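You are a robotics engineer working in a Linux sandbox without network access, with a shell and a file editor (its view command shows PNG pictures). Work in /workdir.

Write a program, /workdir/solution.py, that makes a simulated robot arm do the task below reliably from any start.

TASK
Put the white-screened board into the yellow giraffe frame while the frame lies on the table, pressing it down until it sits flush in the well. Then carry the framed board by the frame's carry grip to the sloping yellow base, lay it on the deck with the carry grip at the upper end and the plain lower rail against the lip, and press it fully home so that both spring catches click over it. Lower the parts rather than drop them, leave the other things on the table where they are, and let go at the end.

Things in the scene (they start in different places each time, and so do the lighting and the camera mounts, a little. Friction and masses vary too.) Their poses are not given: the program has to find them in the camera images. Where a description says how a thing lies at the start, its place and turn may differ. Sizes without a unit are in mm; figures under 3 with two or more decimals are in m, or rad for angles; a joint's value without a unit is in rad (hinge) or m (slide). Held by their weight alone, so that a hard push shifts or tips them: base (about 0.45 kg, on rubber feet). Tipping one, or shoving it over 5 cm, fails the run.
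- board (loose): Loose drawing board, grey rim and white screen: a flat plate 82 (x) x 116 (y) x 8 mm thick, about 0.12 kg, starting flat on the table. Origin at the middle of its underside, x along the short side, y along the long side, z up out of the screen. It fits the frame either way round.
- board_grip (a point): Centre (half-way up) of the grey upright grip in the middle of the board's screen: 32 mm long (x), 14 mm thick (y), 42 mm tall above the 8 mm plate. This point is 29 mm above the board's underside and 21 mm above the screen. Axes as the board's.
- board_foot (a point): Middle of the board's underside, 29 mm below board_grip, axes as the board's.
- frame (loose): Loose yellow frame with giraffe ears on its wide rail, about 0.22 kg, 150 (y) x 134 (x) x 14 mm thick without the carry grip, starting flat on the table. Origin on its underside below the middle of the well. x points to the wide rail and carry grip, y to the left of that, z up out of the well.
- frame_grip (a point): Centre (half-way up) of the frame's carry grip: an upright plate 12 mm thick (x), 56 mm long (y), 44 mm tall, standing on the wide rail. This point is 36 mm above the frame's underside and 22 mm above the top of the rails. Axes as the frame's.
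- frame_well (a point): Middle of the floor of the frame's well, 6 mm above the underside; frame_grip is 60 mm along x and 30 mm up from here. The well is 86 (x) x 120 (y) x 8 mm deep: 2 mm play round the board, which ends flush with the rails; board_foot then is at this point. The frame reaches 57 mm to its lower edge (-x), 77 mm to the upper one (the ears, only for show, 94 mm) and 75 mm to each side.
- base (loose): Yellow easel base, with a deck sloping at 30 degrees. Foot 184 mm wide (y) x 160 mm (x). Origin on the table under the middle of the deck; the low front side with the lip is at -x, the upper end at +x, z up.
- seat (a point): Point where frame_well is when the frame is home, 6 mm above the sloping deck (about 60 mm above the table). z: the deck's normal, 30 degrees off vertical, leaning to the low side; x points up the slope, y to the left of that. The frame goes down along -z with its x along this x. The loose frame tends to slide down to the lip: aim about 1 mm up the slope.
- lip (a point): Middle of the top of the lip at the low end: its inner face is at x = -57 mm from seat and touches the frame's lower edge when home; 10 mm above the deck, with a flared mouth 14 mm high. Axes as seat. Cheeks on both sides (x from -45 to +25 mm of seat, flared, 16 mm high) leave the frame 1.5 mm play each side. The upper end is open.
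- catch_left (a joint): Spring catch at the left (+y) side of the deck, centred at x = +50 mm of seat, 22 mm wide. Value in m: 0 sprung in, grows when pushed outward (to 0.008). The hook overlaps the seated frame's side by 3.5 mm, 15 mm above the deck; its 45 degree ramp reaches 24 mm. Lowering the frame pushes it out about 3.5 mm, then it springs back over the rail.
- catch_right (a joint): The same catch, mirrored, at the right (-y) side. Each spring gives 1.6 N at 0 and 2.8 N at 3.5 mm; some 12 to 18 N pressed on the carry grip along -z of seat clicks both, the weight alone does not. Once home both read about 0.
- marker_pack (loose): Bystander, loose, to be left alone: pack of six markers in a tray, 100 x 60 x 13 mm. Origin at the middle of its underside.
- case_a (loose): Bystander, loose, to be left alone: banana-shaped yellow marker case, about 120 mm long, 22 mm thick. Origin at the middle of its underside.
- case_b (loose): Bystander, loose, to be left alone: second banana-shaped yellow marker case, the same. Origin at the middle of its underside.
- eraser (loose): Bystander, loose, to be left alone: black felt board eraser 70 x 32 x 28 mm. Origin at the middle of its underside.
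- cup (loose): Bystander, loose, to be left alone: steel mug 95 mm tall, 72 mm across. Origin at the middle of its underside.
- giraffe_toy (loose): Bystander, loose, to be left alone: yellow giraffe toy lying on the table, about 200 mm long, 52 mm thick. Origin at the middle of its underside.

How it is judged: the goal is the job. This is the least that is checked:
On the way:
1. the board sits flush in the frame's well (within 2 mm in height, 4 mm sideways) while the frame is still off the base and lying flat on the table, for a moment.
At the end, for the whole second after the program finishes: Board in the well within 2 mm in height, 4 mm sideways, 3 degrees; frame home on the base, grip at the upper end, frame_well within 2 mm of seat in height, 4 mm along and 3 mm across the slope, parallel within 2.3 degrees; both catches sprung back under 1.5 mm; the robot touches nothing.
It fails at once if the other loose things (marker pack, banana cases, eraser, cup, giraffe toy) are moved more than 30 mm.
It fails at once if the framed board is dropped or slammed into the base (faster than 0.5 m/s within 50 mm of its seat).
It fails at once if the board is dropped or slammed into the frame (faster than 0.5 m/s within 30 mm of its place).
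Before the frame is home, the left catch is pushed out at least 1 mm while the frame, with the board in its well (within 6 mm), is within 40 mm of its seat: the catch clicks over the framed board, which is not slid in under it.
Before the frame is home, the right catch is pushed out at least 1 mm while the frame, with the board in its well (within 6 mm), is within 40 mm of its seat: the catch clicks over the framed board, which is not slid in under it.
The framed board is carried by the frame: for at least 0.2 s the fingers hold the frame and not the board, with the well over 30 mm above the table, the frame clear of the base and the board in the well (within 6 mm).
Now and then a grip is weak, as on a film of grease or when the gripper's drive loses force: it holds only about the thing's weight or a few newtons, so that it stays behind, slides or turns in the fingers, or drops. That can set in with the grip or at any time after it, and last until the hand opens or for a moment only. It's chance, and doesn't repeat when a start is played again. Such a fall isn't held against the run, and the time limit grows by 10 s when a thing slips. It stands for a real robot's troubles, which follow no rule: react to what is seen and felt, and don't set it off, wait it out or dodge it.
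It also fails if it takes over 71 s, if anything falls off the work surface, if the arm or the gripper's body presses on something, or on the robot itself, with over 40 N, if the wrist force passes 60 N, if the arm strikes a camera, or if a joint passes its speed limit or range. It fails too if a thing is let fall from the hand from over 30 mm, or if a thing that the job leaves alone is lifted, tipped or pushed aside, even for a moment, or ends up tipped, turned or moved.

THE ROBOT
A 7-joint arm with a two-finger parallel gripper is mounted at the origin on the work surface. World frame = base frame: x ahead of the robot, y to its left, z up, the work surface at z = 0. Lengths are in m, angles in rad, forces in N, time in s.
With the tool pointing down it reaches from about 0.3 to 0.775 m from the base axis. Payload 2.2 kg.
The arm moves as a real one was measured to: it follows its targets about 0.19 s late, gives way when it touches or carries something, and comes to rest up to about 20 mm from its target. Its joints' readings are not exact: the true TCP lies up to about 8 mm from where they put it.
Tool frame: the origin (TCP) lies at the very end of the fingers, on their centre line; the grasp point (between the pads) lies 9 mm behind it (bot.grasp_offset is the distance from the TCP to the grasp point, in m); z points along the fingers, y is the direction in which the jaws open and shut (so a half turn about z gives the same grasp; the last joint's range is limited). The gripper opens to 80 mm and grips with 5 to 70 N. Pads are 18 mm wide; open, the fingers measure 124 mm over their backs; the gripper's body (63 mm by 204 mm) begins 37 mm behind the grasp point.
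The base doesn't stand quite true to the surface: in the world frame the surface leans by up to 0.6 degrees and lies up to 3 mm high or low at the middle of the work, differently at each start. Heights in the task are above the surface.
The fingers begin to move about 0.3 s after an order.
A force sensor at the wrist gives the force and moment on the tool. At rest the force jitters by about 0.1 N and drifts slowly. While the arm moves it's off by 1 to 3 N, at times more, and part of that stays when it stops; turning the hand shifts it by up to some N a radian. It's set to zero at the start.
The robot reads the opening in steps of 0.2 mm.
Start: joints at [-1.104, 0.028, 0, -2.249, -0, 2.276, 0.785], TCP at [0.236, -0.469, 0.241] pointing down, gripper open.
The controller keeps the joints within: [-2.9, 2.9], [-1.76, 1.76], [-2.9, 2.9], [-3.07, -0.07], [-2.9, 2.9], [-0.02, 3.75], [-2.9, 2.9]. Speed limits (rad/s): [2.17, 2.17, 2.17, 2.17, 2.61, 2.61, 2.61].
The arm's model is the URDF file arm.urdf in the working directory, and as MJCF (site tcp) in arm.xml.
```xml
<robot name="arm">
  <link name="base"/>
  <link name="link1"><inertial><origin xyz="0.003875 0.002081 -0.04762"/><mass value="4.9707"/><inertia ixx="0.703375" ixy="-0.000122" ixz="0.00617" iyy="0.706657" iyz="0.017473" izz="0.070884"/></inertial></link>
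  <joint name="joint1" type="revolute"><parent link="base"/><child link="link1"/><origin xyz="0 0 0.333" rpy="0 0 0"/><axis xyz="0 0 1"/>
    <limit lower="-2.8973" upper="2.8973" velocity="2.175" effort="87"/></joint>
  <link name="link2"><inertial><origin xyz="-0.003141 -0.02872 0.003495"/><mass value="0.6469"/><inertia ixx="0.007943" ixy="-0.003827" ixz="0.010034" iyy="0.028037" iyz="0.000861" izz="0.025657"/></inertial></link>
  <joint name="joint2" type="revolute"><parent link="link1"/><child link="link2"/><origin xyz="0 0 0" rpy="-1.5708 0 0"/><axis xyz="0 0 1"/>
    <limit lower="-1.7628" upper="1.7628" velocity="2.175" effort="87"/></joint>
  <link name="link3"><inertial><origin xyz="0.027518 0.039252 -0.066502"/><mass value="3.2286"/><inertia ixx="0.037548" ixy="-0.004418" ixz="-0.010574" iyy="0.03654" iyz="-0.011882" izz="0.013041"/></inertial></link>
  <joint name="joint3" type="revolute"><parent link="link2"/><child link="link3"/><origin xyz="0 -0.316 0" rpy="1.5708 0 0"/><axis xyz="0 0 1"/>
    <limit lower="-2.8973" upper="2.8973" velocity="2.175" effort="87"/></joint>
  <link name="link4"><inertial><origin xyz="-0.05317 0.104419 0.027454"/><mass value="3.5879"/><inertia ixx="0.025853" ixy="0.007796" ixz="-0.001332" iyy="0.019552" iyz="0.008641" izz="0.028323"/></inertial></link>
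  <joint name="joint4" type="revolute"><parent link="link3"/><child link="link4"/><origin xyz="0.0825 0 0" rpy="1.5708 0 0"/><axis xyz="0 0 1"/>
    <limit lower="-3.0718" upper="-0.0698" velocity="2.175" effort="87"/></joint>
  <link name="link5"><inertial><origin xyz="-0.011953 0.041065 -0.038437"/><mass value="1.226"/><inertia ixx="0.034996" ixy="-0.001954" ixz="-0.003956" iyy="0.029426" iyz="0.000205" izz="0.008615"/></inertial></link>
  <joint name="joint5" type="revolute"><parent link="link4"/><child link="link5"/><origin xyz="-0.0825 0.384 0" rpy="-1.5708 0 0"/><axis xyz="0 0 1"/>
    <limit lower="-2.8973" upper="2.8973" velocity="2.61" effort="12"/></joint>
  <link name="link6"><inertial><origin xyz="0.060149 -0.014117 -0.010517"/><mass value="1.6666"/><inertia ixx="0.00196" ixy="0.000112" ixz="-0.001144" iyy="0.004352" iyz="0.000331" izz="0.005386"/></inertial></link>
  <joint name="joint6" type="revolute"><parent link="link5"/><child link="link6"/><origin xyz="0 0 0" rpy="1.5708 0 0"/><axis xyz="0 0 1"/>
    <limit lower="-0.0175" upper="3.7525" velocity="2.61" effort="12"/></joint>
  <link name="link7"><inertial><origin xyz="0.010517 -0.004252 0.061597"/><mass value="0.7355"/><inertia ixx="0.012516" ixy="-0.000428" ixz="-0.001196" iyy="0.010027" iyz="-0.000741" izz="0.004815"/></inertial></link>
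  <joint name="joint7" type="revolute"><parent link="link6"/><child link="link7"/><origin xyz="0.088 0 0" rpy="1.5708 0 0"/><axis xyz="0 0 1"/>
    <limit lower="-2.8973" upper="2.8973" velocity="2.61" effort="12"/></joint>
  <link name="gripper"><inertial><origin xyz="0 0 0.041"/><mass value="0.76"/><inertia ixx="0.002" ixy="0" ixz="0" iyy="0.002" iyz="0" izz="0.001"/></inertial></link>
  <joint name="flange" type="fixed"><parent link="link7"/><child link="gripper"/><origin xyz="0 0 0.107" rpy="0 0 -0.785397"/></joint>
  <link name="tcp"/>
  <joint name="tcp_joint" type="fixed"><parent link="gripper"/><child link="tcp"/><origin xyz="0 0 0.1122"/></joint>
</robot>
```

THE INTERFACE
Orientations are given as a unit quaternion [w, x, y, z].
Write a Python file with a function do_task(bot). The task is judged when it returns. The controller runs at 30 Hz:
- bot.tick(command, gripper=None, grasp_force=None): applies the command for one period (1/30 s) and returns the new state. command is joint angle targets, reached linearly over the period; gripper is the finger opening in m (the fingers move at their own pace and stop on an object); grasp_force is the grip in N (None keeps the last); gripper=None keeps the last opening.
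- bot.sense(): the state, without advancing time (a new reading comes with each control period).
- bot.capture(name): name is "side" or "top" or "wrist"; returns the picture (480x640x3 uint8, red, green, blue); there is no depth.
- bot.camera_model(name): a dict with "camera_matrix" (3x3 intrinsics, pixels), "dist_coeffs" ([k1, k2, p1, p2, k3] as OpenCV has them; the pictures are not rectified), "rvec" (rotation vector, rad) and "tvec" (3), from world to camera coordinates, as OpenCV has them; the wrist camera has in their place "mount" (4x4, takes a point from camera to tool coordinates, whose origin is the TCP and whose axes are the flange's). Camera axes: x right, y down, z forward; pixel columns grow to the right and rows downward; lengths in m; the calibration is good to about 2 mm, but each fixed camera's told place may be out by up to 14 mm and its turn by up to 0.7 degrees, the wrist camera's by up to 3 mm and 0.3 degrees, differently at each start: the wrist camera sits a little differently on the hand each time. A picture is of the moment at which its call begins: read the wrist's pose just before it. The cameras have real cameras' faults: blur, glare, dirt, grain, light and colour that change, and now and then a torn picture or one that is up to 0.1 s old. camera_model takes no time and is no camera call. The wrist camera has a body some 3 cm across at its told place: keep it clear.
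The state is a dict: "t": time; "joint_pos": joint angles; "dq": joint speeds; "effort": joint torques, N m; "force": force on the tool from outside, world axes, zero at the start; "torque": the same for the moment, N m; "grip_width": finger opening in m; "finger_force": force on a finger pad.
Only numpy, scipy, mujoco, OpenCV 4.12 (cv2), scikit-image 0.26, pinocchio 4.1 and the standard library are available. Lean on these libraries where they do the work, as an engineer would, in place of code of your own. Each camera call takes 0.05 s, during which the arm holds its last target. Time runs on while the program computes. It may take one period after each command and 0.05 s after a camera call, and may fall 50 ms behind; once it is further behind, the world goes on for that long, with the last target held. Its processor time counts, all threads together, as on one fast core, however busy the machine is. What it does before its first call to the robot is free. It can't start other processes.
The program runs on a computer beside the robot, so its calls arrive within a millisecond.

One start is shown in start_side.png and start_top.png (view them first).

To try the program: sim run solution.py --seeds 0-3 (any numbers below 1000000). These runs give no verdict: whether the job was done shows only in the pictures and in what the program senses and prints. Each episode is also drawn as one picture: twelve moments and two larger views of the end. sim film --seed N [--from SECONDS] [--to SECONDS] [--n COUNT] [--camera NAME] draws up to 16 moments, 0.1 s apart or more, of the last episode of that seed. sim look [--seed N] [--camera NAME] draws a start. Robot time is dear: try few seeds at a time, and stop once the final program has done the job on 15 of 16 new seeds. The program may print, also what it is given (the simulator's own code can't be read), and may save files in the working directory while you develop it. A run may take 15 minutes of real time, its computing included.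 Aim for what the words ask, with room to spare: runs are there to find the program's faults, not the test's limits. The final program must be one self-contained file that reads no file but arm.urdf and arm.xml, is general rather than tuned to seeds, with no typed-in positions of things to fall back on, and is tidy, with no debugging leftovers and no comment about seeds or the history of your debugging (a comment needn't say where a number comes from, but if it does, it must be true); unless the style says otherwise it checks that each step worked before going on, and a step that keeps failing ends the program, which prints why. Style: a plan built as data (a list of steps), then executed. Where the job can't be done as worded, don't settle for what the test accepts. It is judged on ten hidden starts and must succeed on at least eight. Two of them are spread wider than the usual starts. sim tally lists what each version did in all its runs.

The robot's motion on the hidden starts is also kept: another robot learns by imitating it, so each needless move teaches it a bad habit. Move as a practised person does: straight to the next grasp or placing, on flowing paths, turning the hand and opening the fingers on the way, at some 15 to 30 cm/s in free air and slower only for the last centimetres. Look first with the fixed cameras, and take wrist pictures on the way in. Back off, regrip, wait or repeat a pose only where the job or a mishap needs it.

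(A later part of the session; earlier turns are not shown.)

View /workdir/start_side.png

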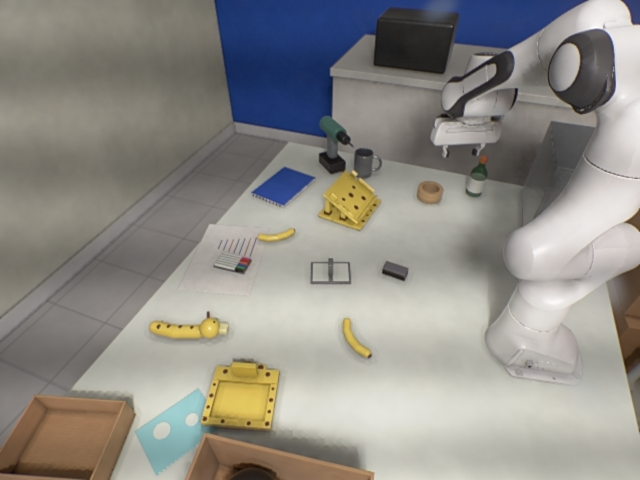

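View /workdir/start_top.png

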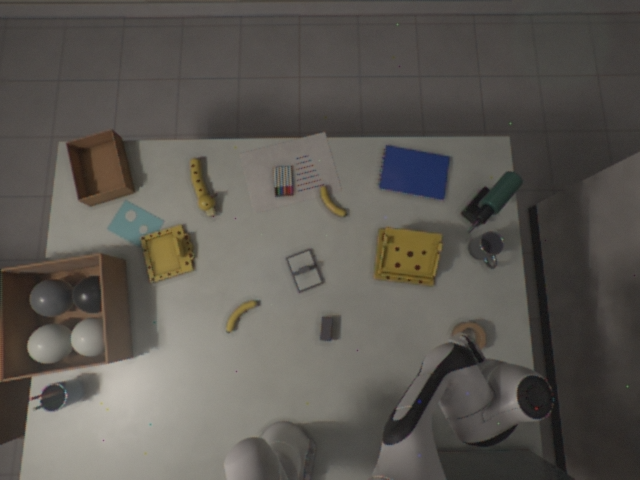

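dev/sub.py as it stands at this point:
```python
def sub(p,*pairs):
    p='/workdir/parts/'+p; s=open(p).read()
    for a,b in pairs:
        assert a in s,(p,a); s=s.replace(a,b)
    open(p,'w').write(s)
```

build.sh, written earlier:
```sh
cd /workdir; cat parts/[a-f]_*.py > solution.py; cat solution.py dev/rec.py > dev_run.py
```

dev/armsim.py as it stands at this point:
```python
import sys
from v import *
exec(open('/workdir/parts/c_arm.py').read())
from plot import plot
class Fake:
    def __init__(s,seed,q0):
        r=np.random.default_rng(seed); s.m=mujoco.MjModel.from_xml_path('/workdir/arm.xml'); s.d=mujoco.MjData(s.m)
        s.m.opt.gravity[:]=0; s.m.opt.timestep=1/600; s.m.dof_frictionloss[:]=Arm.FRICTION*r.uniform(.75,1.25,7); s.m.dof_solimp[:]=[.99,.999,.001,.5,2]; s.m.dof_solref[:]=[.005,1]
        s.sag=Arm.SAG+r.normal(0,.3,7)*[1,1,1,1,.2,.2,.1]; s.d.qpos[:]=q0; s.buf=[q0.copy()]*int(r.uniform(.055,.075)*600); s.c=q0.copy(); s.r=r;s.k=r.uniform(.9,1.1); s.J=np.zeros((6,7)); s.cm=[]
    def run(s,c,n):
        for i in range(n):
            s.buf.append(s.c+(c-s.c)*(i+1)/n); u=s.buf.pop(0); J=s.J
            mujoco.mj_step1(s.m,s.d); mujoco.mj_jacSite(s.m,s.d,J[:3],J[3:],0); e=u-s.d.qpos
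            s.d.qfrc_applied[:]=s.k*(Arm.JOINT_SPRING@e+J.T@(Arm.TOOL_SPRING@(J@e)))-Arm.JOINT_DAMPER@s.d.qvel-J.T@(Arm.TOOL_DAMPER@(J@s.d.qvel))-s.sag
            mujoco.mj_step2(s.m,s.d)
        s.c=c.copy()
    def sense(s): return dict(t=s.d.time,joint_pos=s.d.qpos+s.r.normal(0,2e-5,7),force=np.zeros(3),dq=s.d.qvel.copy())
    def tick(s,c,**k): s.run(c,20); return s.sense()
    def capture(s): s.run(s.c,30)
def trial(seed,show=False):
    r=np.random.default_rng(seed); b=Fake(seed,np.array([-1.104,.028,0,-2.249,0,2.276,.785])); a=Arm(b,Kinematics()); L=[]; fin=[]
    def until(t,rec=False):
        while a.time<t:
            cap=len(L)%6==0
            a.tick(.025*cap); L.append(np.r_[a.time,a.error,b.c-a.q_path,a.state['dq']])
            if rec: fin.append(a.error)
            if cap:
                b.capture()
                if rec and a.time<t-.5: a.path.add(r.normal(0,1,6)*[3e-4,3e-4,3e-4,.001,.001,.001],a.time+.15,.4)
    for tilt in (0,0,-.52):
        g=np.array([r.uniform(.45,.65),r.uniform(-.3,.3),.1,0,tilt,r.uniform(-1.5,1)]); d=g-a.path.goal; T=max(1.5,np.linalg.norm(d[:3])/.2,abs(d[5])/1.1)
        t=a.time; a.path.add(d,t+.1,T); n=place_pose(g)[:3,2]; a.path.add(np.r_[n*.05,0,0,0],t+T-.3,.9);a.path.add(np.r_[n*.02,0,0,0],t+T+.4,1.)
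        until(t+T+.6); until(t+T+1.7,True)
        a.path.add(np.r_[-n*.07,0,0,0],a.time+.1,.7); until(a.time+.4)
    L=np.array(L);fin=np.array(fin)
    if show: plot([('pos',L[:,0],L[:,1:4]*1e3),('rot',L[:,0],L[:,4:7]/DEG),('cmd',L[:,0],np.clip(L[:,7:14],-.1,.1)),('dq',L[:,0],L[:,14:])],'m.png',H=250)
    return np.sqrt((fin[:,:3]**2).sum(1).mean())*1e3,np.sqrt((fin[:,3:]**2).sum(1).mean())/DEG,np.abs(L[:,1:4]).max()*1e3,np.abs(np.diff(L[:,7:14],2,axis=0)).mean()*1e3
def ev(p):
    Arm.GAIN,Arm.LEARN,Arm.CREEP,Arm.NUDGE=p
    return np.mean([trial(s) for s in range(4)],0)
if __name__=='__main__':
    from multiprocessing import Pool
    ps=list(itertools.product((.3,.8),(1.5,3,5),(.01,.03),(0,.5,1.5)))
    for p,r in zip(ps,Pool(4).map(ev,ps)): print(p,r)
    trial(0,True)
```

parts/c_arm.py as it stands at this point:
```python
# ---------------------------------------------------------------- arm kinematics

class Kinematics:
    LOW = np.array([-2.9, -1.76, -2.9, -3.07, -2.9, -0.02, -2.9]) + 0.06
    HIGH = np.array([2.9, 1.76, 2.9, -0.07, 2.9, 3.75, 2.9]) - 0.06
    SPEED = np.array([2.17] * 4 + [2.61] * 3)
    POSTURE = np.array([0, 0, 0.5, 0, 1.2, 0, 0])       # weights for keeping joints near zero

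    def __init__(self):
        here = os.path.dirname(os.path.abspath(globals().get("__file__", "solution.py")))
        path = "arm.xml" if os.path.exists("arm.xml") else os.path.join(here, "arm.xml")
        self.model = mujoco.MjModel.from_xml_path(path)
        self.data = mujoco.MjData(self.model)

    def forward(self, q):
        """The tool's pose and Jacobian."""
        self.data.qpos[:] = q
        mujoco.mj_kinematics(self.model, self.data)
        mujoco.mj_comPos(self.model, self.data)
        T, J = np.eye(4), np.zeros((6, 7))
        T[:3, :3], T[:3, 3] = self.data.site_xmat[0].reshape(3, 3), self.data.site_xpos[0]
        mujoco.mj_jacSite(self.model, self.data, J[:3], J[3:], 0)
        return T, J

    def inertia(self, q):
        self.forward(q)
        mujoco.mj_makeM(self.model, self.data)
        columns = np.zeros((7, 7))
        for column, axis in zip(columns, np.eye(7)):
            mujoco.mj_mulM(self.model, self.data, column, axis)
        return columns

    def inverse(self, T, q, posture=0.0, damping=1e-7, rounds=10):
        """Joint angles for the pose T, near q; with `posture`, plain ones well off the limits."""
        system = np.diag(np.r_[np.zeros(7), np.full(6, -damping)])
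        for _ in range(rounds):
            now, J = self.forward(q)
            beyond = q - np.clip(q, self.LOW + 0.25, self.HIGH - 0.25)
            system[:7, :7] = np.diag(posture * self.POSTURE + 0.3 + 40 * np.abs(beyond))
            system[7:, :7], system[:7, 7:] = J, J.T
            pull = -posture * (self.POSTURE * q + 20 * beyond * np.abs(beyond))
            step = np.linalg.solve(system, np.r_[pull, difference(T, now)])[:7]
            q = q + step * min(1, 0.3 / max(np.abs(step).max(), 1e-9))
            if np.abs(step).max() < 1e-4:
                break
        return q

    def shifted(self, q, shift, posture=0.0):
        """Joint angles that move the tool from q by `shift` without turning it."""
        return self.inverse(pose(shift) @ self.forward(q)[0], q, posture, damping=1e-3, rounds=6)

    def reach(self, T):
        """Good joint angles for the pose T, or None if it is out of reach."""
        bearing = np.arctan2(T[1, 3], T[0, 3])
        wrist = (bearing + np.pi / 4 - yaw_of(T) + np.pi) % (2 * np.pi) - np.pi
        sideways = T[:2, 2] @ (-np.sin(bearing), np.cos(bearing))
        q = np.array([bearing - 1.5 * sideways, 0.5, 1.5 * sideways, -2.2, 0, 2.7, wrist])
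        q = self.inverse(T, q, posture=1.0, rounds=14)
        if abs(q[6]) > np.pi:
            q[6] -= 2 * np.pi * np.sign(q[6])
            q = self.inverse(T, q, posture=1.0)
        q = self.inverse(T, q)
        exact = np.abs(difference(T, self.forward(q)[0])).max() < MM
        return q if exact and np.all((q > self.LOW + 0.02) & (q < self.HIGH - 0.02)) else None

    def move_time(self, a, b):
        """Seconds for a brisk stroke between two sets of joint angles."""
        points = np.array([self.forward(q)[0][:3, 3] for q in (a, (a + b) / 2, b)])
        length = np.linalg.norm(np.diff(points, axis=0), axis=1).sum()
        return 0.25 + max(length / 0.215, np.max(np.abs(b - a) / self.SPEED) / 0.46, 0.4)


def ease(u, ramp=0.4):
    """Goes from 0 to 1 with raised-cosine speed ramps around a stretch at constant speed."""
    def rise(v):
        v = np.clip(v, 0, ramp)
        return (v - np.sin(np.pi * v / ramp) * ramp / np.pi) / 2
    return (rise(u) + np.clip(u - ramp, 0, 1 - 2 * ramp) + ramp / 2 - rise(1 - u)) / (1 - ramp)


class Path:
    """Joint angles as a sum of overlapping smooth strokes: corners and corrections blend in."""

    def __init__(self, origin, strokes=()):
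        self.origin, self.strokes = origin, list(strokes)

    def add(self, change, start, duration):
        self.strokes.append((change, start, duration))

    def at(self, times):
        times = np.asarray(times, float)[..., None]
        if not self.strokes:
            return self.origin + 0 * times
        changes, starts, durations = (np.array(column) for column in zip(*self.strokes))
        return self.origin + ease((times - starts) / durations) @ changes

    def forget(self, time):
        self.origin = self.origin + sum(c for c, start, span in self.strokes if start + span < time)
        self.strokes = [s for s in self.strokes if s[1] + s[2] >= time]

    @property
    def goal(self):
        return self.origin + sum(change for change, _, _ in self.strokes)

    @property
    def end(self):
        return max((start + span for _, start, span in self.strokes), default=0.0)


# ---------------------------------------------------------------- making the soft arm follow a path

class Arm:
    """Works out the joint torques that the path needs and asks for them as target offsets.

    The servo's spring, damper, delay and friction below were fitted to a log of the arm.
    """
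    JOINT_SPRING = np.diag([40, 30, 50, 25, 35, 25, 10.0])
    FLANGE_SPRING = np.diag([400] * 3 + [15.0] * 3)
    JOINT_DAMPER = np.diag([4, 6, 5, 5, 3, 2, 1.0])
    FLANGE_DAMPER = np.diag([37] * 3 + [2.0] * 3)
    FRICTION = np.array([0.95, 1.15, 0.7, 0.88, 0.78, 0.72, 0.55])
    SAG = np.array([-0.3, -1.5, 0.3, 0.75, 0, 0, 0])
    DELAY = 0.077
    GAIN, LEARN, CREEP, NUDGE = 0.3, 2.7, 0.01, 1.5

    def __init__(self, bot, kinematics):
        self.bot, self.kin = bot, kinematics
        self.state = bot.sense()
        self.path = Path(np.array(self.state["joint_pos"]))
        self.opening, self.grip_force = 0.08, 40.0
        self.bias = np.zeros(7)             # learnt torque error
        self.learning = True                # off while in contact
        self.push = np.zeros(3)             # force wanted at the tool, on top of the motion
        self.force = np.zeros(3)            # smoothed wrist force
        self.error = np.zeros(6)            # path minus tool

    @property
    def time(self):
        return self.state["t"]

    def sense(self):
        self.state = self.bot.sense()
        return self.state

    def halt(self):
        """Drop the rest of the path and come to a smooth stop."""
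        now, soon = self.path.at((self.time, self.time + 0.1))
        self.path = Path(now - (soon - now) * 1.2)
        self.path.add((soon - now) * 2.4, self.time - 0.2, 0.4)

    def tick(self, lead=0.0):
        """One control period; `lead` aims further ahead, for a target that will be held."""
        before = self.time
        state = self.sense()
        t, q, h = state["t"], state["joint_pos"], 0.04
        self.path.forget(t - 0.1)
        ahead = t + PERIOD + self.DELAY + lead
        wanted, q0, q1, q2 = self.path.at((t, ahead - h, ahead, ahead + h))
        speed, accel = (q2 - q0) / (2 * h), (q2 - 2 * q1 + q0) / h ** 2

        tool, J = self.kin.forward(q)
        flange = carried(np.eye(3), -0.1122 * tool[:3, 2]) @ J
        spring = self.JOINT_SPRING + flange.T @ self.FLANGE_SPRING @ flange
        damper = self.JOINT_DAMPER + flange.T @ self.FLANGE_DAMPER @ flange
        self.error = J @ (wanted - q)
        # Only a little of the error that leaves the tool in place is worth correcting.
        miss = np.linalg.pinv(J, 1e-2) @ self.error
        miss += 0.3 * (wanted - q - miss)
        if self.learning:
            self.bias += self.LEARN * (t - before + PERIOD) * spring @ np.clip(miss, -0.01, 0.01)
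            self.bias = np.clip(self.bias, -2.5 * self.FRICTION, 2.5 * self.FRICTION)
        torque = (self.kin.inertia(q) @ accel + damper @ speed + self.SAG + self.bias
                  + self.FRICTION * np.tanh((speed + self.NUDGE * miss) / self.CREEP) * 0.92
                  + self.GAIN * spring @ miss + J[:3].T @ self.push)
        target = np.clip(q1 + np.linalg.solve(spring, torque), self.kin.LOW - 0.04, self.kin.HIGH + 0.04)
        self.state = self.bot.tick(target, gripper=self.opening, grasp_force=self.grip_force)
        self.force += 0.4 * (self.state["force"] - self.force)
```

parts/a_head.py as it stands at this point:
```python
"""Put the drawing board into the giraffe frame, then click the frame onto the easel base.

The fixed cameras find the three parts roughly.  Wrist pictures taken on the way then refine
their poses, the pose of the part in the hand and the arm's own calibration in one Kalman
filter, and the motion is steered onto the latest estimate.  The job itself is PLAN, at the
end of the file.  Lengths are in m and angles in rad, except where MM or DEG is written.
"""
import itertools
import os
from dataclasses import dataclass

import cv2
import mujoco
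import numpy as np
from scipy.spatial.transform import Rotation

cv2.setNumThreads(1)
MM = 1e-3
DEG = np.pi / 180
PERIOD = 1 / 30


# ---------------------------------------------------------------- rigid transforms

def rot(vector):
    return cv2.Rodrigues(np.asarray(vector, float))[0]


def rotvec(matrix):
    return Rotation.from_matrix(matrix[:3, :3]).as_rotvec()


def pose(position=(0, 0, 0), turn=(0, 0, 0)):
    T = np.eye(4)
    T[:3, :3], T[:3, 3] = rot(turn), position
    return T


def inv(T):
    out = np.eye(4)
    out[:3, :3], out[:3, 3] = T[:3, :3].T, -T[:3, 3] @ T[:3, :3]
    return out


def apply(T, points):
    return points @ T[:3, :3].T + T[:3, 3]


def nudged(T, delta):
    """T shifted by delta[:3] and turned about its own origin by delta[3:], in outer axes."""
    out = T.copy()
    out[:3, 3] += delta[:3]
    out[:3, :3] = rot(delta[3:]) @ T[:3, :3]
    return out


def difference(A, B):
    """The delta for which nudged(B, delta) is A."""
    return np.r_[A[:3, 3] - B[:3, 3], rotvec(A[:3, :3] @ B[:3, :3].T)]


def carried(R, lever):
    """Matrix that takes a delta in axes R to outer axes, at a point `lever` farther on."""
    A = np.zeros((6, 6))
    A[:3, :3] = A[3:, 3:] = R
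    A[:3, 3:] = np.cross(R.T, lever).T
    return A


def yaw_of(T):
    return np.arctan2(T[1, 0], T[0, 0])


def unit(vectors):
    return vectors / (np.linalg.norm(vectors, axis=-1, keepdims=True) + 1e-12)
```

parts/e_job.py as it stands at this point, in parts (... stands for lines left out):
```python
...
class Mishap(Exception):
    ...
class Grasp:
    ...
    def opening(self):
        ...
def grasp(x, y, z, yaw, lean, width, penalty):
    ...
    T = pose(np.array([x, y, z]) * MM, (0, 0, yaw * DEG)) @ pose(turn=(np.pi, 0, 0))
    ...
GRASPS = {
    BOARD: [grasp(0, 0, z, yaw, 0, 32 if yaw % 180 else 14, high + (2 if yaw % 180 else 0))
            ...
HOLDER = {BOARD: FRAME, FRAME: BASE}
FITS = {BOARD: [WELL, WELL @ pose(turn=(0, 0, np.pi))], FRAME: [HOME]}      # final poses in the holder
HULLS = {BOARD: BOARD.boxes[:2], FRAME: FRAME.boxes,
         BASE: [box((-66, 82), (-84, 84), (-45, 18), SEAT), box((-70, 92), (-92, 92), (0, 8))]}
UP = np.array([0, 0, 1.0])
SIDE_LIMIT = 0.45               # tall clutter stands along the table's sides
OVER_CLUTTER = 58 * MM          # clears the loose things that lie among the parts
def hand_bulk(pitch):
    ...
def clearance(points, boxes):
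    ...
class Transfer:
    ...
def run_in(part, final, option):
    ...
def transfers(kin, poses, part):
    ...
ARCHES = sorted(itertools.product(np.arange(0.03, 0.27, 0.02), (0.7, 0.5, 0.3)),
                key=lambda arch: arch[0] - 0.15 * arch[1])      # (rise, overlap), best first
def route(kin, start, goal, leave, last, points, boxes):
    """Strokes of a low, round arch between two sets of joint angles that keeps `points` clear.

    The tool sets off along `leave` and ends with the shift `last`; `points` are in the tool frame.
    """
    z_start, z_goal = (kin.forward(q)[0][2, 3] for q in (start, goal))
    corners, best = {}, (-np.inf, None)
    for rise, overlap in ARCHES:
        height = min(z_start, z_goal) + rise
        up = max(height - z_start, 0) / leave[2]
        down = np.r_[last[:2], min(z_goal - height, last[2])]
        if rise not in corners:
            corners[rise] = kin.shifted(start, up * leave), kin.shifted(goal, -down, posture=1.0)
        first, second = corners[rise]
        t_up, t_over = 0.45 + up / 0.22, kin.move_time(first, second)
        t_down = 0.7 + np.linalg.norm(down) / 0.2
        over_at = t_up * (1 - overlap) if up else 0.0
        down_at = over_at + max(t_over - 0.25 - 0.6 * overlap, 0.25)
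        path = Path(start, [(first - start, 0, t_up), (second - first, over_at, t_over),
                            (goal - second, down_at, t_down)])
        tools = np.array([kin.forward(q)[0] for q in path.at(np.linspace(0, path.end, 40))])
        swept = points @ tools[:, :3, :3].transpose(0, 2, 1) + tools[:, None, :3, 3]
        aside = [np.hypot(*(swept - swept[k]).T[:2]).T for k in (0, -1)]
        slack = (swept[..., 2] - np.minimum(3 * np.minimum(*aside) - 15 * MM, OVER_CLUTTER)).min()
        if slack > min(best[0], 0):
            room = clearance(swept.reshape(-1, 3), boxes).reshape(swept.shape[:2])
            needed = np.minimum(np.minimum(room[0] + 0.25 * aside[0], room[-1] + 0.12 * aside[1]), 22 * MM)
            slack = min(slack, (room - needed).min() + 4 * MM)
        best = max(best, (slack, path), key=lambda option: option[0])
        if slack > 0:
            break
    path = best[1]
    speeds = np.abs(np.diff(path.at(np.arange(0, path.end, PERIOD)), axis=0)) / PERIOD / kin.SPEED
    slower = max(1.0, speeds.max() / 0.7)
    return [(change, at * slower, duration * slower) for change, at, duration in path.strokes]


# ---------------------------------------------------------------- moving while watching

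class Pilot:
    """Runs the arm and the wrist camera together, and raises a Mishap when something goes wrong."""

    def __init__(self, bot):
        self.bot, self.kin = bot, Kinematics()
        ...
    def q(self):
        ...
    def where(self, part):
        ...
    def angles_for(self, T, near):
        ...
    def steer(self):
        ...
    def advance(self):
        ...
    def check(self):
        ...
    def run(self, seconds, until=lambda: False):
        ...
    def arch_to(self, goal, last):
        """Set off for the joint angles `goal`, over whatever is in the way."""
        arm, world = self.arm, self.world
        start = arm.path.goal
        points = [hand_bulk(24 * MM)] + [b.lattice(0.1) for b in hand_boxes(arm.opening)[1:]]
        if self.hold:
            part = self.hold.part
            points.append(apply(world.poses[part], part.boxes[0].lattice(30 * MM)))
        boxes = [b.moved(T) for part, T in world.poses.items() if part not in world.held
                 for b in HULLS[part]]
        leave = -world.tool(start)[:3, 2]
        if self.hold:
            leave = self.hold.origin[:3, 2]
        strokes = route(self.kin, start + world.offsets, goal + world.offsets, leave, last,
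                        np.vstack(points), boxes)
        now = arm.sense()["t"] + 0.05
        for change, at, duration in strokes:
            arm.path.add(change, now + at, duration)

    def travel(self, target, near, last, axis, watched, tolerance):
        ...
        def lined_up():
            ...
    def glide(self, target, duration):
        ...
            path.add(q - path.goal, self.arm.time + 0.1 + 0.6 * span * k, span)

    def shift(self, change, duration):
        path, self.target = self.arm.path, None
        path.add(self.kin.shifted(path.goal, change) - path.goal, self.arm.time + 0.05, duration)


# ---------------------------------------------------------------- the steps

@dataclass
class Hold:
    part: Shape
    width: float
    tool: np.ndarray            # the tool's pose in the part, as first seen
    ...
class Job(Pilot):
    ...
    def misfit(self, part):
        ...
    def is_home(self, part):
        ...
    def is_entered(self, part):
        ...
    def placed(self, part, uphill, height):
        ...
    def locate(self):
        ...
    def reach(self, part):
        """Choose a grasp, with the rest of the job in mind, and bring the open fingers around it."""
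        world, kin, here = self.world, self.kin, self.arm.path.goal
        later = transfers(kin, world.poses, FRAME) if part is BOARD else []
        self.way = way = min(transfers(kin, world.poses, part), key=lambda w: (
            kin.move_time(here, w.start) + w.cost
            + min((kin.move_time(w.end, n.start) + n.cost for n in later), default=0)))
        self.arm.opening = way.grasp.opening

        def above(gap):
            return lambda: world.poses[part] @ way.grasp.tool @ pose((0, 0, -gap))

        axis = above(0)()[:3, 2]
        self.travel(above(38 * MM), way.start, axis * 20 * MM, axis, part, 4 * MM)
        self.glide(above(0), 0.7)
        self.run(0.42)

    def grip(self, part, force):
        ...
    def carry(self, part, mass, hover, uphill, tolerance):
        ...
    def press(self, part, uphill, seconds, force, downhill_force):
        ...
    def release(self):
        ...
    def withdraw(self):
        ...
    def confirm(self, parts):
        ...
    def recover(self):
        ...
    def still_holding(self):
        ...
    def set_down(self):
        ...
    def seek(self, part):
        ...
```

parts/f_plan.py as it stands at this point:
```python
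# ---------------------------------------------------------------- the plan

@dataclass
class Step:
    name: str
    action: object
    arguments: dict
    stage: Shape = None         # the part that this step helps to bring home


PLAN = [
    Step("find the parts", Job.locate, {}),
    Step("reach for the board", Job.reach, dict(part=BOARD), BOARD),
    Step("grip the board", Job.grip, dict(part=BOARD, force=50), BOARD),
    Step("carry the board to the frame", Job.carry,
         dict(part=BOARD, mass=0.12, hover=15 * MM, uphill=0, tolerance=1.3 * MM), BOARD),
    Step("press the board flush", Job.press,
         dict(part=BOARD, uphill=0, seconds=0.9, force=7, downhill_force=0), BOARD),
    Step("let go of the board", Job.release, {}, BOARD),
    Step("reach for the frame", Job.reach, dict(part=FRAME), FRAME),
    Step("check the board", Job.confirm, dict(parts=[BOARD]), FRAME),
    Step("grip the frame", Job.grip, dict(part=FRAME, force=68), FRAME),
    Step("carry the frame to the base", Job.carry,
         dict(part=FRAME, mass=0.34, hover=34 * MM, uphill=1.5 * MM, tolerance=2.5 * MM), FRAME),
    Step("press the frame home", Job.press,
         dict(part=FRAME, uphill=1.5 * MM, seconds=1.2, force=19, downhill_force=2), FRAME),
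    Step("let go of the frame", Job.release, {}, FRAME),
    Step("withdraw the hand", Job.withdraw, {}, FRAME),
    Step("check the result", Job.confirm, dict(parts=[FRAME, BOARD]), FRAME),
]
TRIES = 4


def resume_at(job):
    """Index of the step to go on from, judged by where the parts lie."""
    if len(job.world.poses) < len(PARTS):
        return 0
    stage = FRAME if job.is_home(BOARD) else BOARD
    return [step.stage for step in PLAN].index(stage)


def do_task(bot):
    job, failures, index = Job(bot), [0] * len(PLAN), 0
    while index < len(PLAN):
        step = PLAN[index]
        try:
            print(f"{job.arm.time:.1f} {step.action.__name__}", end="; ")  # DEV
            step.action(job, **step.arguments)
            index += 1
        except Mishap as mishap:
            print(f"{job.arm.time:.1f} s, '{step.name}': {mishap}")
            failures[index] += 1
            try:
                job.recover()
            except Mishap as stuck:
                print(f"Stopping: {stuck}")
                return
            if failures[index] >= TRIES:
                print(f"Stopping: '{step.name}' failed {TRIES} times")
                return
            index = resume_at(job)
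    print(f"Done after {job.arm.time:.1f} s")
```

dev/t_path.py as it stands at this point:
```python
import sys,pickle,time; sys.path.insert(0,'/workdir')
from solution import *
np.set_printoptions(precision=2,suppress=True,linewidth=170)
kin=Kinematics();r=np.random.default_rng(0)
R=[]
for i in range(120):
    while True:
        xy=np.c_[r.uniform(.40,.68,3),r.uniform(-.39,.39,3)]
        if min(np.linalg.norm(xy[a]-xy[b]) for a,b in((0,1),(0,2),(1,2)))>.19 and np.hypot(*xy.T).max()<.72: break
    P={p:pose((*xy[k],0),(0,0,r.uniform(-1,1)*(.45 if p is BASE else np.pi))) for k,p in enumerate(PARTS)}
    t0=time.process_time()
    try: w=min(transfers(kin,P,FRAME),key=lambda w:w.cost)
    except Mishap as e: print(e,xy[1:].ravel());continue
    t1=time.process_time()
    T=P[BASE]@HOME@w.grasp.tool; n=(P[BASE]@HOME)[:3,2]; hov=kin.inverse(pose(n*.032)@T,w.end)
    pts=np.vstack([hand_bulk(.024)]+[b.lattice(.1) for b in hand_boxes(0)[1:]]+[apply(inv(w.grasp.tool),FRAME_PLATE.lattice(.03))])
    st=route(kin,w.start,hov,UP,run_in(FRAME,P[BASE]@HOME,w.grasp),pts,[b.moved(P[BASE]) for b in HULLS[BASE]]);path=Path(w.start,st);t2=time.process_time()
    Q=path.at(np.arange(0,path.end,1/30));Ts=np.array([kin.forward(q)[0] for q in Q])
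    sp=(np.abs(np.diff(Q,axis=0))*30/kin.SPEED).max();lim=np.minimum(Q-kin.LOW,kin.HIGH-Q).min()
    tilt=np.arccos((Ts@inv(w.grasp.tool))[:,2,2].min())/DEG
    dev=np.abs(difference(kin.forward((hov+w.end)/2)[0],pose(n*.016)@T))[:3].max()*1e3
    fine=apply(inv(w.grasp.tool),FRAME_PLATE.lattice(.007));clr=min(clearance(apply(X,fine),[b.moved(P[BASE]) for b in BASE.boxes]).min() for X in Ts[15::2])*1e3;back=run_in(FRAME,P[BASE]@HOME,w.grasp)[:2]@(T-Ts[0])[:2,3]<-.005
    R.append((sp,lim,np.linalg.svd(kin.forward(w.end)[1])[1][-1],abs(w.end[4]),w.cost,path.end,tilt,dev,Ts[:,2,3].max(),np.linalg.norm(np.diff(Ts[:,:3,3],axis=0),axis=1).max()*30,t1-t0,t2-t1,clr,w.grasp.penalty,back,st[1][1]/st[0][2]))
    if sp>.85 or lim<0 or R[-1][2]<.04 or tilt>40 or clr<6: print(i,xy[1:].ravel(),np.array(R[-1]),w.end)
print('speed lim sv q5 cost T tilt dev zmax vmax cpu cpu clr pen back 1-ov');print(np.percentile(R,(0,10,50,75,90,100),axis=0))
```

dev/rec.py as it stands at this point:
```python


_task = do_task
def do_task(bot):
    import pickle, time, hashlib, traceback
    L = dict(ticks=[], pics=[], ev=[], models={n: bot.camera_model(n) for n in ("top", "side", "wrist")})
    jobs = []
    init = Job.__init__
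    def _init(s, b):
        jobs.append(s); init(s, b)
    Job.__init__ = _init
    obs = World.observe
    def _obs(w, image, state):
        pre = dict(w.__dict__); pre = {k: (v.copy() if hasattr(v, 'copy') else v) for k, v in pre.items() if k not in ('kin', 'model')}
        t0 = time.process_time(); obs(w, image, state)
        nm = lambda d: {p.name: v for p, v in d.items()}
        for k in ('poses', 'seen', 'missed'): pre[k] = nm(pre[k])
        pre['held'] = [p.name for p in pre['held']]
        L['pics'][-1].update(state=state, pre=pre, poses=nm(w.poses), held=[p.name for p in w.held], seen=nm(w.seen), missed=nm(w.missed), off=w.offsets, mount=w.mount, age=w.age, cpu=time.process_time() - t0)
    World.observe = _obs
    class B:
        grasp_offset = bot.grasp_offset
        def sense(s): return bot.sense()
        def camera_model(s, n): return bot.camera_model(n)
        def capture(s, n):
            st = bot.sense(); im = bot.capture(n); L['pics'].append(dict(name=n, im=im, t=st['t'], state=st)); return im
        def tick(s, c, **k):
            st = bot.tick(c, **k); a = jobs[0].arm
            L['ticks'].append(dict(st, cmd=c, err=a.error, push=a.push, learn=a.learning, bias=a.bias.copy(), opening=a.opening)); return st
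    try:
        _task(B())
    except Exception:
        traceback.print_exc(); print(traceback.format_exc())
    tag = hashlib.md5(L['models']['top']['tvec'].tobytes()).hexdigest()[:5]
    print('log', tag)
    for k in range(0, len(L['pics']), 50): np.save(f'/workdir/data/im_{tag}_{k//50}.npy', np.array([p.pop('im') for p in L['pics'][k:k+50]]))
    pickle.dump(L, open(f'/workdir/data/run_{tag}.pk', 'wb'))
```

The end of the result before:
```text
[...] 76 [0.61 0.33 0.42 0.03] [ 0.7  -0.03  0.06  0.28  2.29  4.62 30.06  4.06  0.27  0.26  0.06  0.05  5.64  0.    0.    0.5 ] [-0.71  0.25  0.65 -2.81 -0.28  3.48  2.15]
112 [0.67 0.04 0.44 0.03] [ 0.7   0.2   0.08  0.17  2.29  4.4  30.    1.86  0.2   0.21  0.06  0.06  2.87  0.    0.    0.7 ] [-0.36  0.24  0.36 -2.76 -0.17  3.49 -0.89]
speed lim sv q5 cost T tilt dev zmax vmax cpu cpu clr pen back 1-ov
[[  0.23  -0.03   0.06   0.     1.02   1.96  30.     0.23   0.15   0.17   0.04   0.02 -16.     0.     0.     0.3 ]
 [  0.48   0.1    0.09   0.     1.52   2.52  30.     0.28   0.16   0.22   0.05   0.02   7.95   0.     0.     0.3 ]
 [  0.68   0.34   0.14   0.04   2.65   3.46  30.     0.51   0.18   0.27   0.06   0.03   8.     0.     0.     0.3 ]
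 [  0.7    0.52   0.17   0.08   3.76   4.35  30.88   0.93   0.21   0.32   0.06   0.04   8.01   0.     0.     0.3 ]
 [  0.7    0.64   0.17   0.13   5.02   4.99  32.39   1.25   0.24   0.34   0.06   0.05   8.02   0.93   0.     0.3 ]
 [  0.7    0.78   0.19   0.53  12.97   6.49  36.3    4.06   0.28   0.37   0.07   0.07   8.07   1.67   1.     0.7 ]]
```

```bash
cd /workdir; python - <<'E'
import sys; sys.path.insert(0,'dev')
from sub import sub
s=open('parts/c_arm.py').read()
a=s.index('class Path:');b=s.index('# ---------------------------------------------------------------- making')
s=s[:a]+'''class Stroke(NamedTuple):
    change: np.ndarray          # of the joint angles
    bow: np.ndarray             # extra change at half way, gone again at the end
    start: float
    duration: float


class Path:
    """Joint angles as a sum of overlapping smooth strokes: corners and corrections blend in."""

    def __init__(self, origin, strokes=()):
        self.origin, self.strokes = origin, list(strokes)

    def add(self, change, start, duration, bow=np.zeros(7)):
        self.strokes.append(Stroke(change, bow, start, duration))

    def at(self, times):
        times = np.asarray(times, float)[..., None]
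        if not self.strokes:
            return self.origin + 0 * times
        changes, bows, starts, durations = (np.array(column) for column in zip(*self.strokes))
        done = ease((times - starts) / durations)
        return self.origin + done @ changes + 4 * done * (1 - done) @ bows

    def forget(self, time):
        self.origin = self.origin + sum(s.change for s in self.strokes if s.start + s.duration < time)
        self.strokes = [s for s in self.strokes if s.start + s.duration >= time]

    @property
    def goal(self):
        return self.origin + sum(s.change for s in self.strokes)

    @property
    def end(self):
        return max((s.start + s.duration for s in self.strokes), default=0.0)


'''+s[b:]
a=s.index('    def move_time');b=s.index('def ease')
s=s[:a]+'''    def bow(self, a, b):
        """What to add half way from the angles a to b so that the tool moves in a straight line."""
        middle = (a + b) / 2
        A, B, T = (self.forward(q)[0] for q in (a, b, middle))
        if np.abs(b - a).max() < 1:
            T = nudged(A, difference(B, A) / 2)
        T[:3, 3] = (A + B)[:3, 3] / 2
        return self.inverse(T, middle, damping=1e-3, rounds=4) - middle

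    def move_time(self, a, b):
        """Seconds for a brisk stroke between two sets of joint angles."""
        length = np.linalg.norm((self.forward(b)[0] - self.forward(a)[0])[:3, 3])
        return 0.25 + max(length / 0.205, np.max(np.abs(b - a) / self.SPEED) / 0.46, 0.4)


'''+s[b:]
open('parts/c_arm.py','w').write(s)
sub('a_head.py',("from dataclasses import dataclass\n","from dataclasses import dataclass\nfrom typing import NamedTuple\n"))
s=open('parts/e_job.py').read()
a=s.index('    corners, best = {}');b=s.index('# ---------------------------------------------------------------- moving while')
s=s[:a]+'''    legs, best = {}, (np.inf, None)
    for rise, overlap in ARCHES:
        height = min(z_start, z_goal) + rise
        up = max(height - z_start, 0) / leave[2]
        down = np.r_[last[:2], min(z_goal - height, last[2])]
        if rise not in legs:
            corners = start, kin.shifted(start, up * leave), kin.shifted(goal, -down, posture=1.0), goal
            legs[rise] = (kin.move_time(*corners[1:3]),
                          [(b - a, kin.bow(a, b)) for a, b in zip(corners, corners[1:])])
        t_up, t_over, t_down = 0.45 + up / 0.22, legs[rise][0], 0.7 + np.linalg.norm(down) / 0.2
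        over_at = t_up * (1 - overlap) if up else 0.0
        timing = (0, t_up), (over_at, t_over), (over_at + max(t_over - 0.25 - 0.6 * overlap, 0.25), t_down)
        path = Path(start, [Stroke(*leg, *times) for leg, times in zip(legs[rise][1], timing)])
        tools = np.array([kin.forward(q)[0] for q in path.at(np.linspace(0, path.end, 40))])
        swept = points @ tools[:, :3, :3].transpose(0, 2, 1) + tools[:, None, :3, 3]
        aside = [np.hypot(*(swept - swept[k]).T[:2]).T for k in (0, -1)]
        floor = np.minimum(3 * np.minimum(*aside) - 15 * MM, OVER_CLUTTER)
        fault = np.square(np.maximum(floor - swept[..., 2], 0)).sum()
        if fault < best[0]:
            room = clearance(swept.reshape(-1, 3), boxes).reshape(swept.shape[:2])
            needed = np.minimum(np.minimum(room[0] + 0.25 * aside[0], room[-1] + 0.12 * aside[1]), 22 * MM)
            fault += np.square(np.maximum(needed - 4 * MM - room, 0)).sum()
        best = min(best, (fault, path), key=lambda option: option[0])
        if fault == 0:
            break
    path = best[1]
    speeds = np.abs(np.diff(path.at(np.arange(0, path.end, PERIOD)), axis=0)) / PERIOD / kin.SPEED
    slower = max(1.0, speeds.max() / 0.7)
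    return [s._replace(start=s.start * slower, duration=s.duration * slower) for s in path.strokes]


'''+s[b:]
a=s.index('    def glide');b=s.index('# ---------------------------------------------------------------- the steps')
s=s[:a]+'''    def straight_to(self, goal, duration):
        path = self.arm.path
        path.add(goal - path.goal, self.arm.time + 0.1, duration, self.kin.bow(path.goal, goal))

    def glide(self, target, duration):
        """Go on in a straight line to a nearby target pose."""
        self.target = target
        self.straight_to(self.angles_for(target(), self.arm.path.goal), duration)

    def shift(self, change, duration):
        self.target = None
        self.straight_to(self.kin.shifted(self.arm.path.goal, change), duration)


'''+s[b:]
s=s.replace('''        for change, at, duration in strokes:
            arm.path.add(change, now + at, duration)
''','''        arm.path.strokes += [s._replace(start=now + s.start) for s in strokes]
''').replace("self.glide(above(0), 0.7)\n        self.run(0.42)","self.glide(above(0), 0.8)\n        self.run(0.5)")
open('parts/e_job.py','w').write(s)
sub('f_plan.py',("seconds=0.9","seconds=1.0"),("seconds=1.2","seconds=1.3"))
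E
sh dev/build.sh; sed -i 's/st\[1\]\[1\]\/st\[0\]\[2\]/st[1].start\/st[0].duration/' dev/t_path.py; OMP_NUM_THREADS=1 python dev/t_path.py | tail -30
```

```text
39 [ 0.68 -0.02  0.41  0.17] [ 0.7   0.07  0.11  0.03  1.7   6.   30.    0.5   0.2   0.12  0.06  0.04  5.32  0.    0.    0.3 ] [ 0.33  0.23  0.06 -2.74 -0.03  3.49 -0.8 ]
76 [0.61 0.33 0.42 0.03] [ 0.7  -0.07  0.06  0.28  2.29  4.5  30.    4.06  0.26  0.24  0.06  0.06  7.75  0.    0.    0.3 ] [-0.71  0.25  0.65 -2.81 -0.28  3.48  2.15]
speed lim sv q5 cost T tilt dev zmax vmax cpu cpu clr pen back 1-ov
[[ 0.25 -0.07  0.06  0.    1.05  2.01 30.    0.23  0.15  0.12  0.05  0.02  5.32  0.    0.    0.3 ]
 [ 0.52  0.1   0.09  0.    1.52  2.52 30.    0.28  0.16  0.19  0.05  0.02  8.    0.    0.    0.3 ]
 [ 0.7   0.32  0.14  0.04  2.68  3.51 30.01  0.51  0.16  0.25  0.06  0.03  8.    0.    0.    0.3 ]
 [ 0.7   0.49  0.17  0.08  3.76  4.3  30.04  0.93  0.19  0.3   0.06  0.04  8.01  0.    0.    0.3 ]
 [ 0.7   0.61  0.17  0.13  5.06  5.18 30.14  1.25  0.23  0.32  0.06  0.05  8.02  0.93  0.    0.3 ]
 [ 0.7   0.7   0.19  0.53 12.95  7.72 32.39  4.06  0.42  0.47  0.07  0.07  8.05  1.67  1.    0.7 ]]
```

```bash
cd /workdir; python - <<'E'
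import sys; sys.path.insert(0,'dev')
from sub import sub
sub('c_arm.py',("self.path.at((t, ahead - h, ahead, ahead + h))","np.clip(self.path.at((t, ahead - h, ahead, ahead + h)),\n                                     self.kin.LOW, self.kin.HIGH)"),
("self.kin.LOW - 0.04, self.kin.HIGH + 0.04","self.kin.LOW - 0.05, self.kin.HIGH + 0.05"))
sub('e_job.py',("        tools = np.array([kin.forward(q)[0] for q in path.at(np.linspace(0, path.end, 40))])\n","        angles = path.at(np.linspace(0, path.end, 40))\n        tools = np.array([kin.forward(q)[0] for q in angles])\n"),
("        if fault < best[0]:","        fault += 0.1 * np.square(angles - np.clip(angles, kin.LOW - 0.03, kin.HIGH + 0.03)).sum()\n        if fault < best[0]:"))
s=open('dev/rec.py').read()
s=s.replace("        _task(B())\n","""        _task(B())
        if os.path.exists('/workdir/ORBIT'):
            j = jobs[0]; S = j.world.poses[BASE] @ SEAT; T0 = j.world.tool(j.arm.path.goal); sg = np.sign((inv(S) @ T0)[1, 0])
            for p, r, yaw in (((0, -.06*sg, .13), (0, 0, 0), 0), ((.05, .05*sg, .17), (0, .5, 0), -.8*sg), ((.08, 0, .15), (0, .6, 0), -1.5*sg), ((-.06, -.03*sg, .15), (0, .05, 0), -1.4*sg)):
                T = S @ pose(p, r) @ pose(turn=(0, 0, yaw)) @ pose(turn=rotvec(inv(S) @ T0))
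                q = j.kin.inverse(T, j.arm.path.goal, posture=1.0, damping=1e-3, rounds=20); d = j.kin.move_time(j.arm.path.goal, q) + .2
                j.straight_to(q, d); j.run(d + .5)
""")
open('dev/rec.py','w').write(s)
E
sh dev/build.sh; touch ORBIT; sim run dev_run.py --seeds 3-4; rm ORBIT
```

```text
seed 3: ran (57.06 s, 1.31 s of it while the program computed)
  peaks (forces smoothed over 0.04 s; joint_speed as a share of its limit): {'wrist_N': 15.31, 'joint_speed': 0.81}
  printed:
    0.0 locate; 0.0 reach; 4.0 grip; 4.6 carry; 8.3 press; 9.8 release; 10.2 reach; 12.2 confirm; 12.19 board [ 1.93  1.25  0.49 -0.28  0.19 -0.16] 0
    12.2 grip; 12.8 carry; 17.0 press; 20.2 s, 'press the frame home': the frame did not go home
    21.3 reach; 23.9 grip; 24.5 carry; 26.2 press; 27.9 release; 28.3 reach; 30.4 confirm; 30.40 board [-1.18  0.67  0.63 -0.28  0.35 -0.04] 0
    30.4 grip; 31.0 carry; 31.0 press; 34.2 s, 'press the frame home': the frame did not go home
    35.4 reach; 36.7 confirm; 36.68 board [-1.16  0.99  1.47 -0.29 -1.04  0.11] 0
    36.7 grip; 37.3 carry; 37.3 press; 40.5 s, 'press the frame home': the frame did not go home
    41.6 reach; 42.9 confirm; 42.93 board [-1.12  0.99  1.6  -0.26 -1.14  0.09] 0
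    42.9 grip; 43.5 carry; 43.5 press; 46.7 s, 'press the frame home': the frame did not go home
    Stopping: 'press the frame home' failed 4 times
    log 0637d
seed 4: ran (26.91 s, 2.09 s of it while the program computed)
  peaks (forces smoothed over 0.04 s; joint_speed as a share of its limit): {'wrist_N': 21.65, 'joint_speed': 0.74}
  printed:
    0.0 locate; 0.0 reach; 5.4 grip; 6.0 carry; 8.6 press; 10.1 release; 10.5 reach; 12.6 confirm; 12.60 board [-1.01 -1.9   0.75 -0.07  0.18 -0.19] 0
    12.6 grip; 13.2 carry; 13.7 s, 'carry the frame to the base': the frame came out of the fingers
    Stopping: the frame cannot be found lying upright
    log e7f58
seed 3 drawn, picture: /workdir/pics/film_22_3.png
seed 4 drawn, picture: /workdir/pics/film_22_4.png
2 run
```

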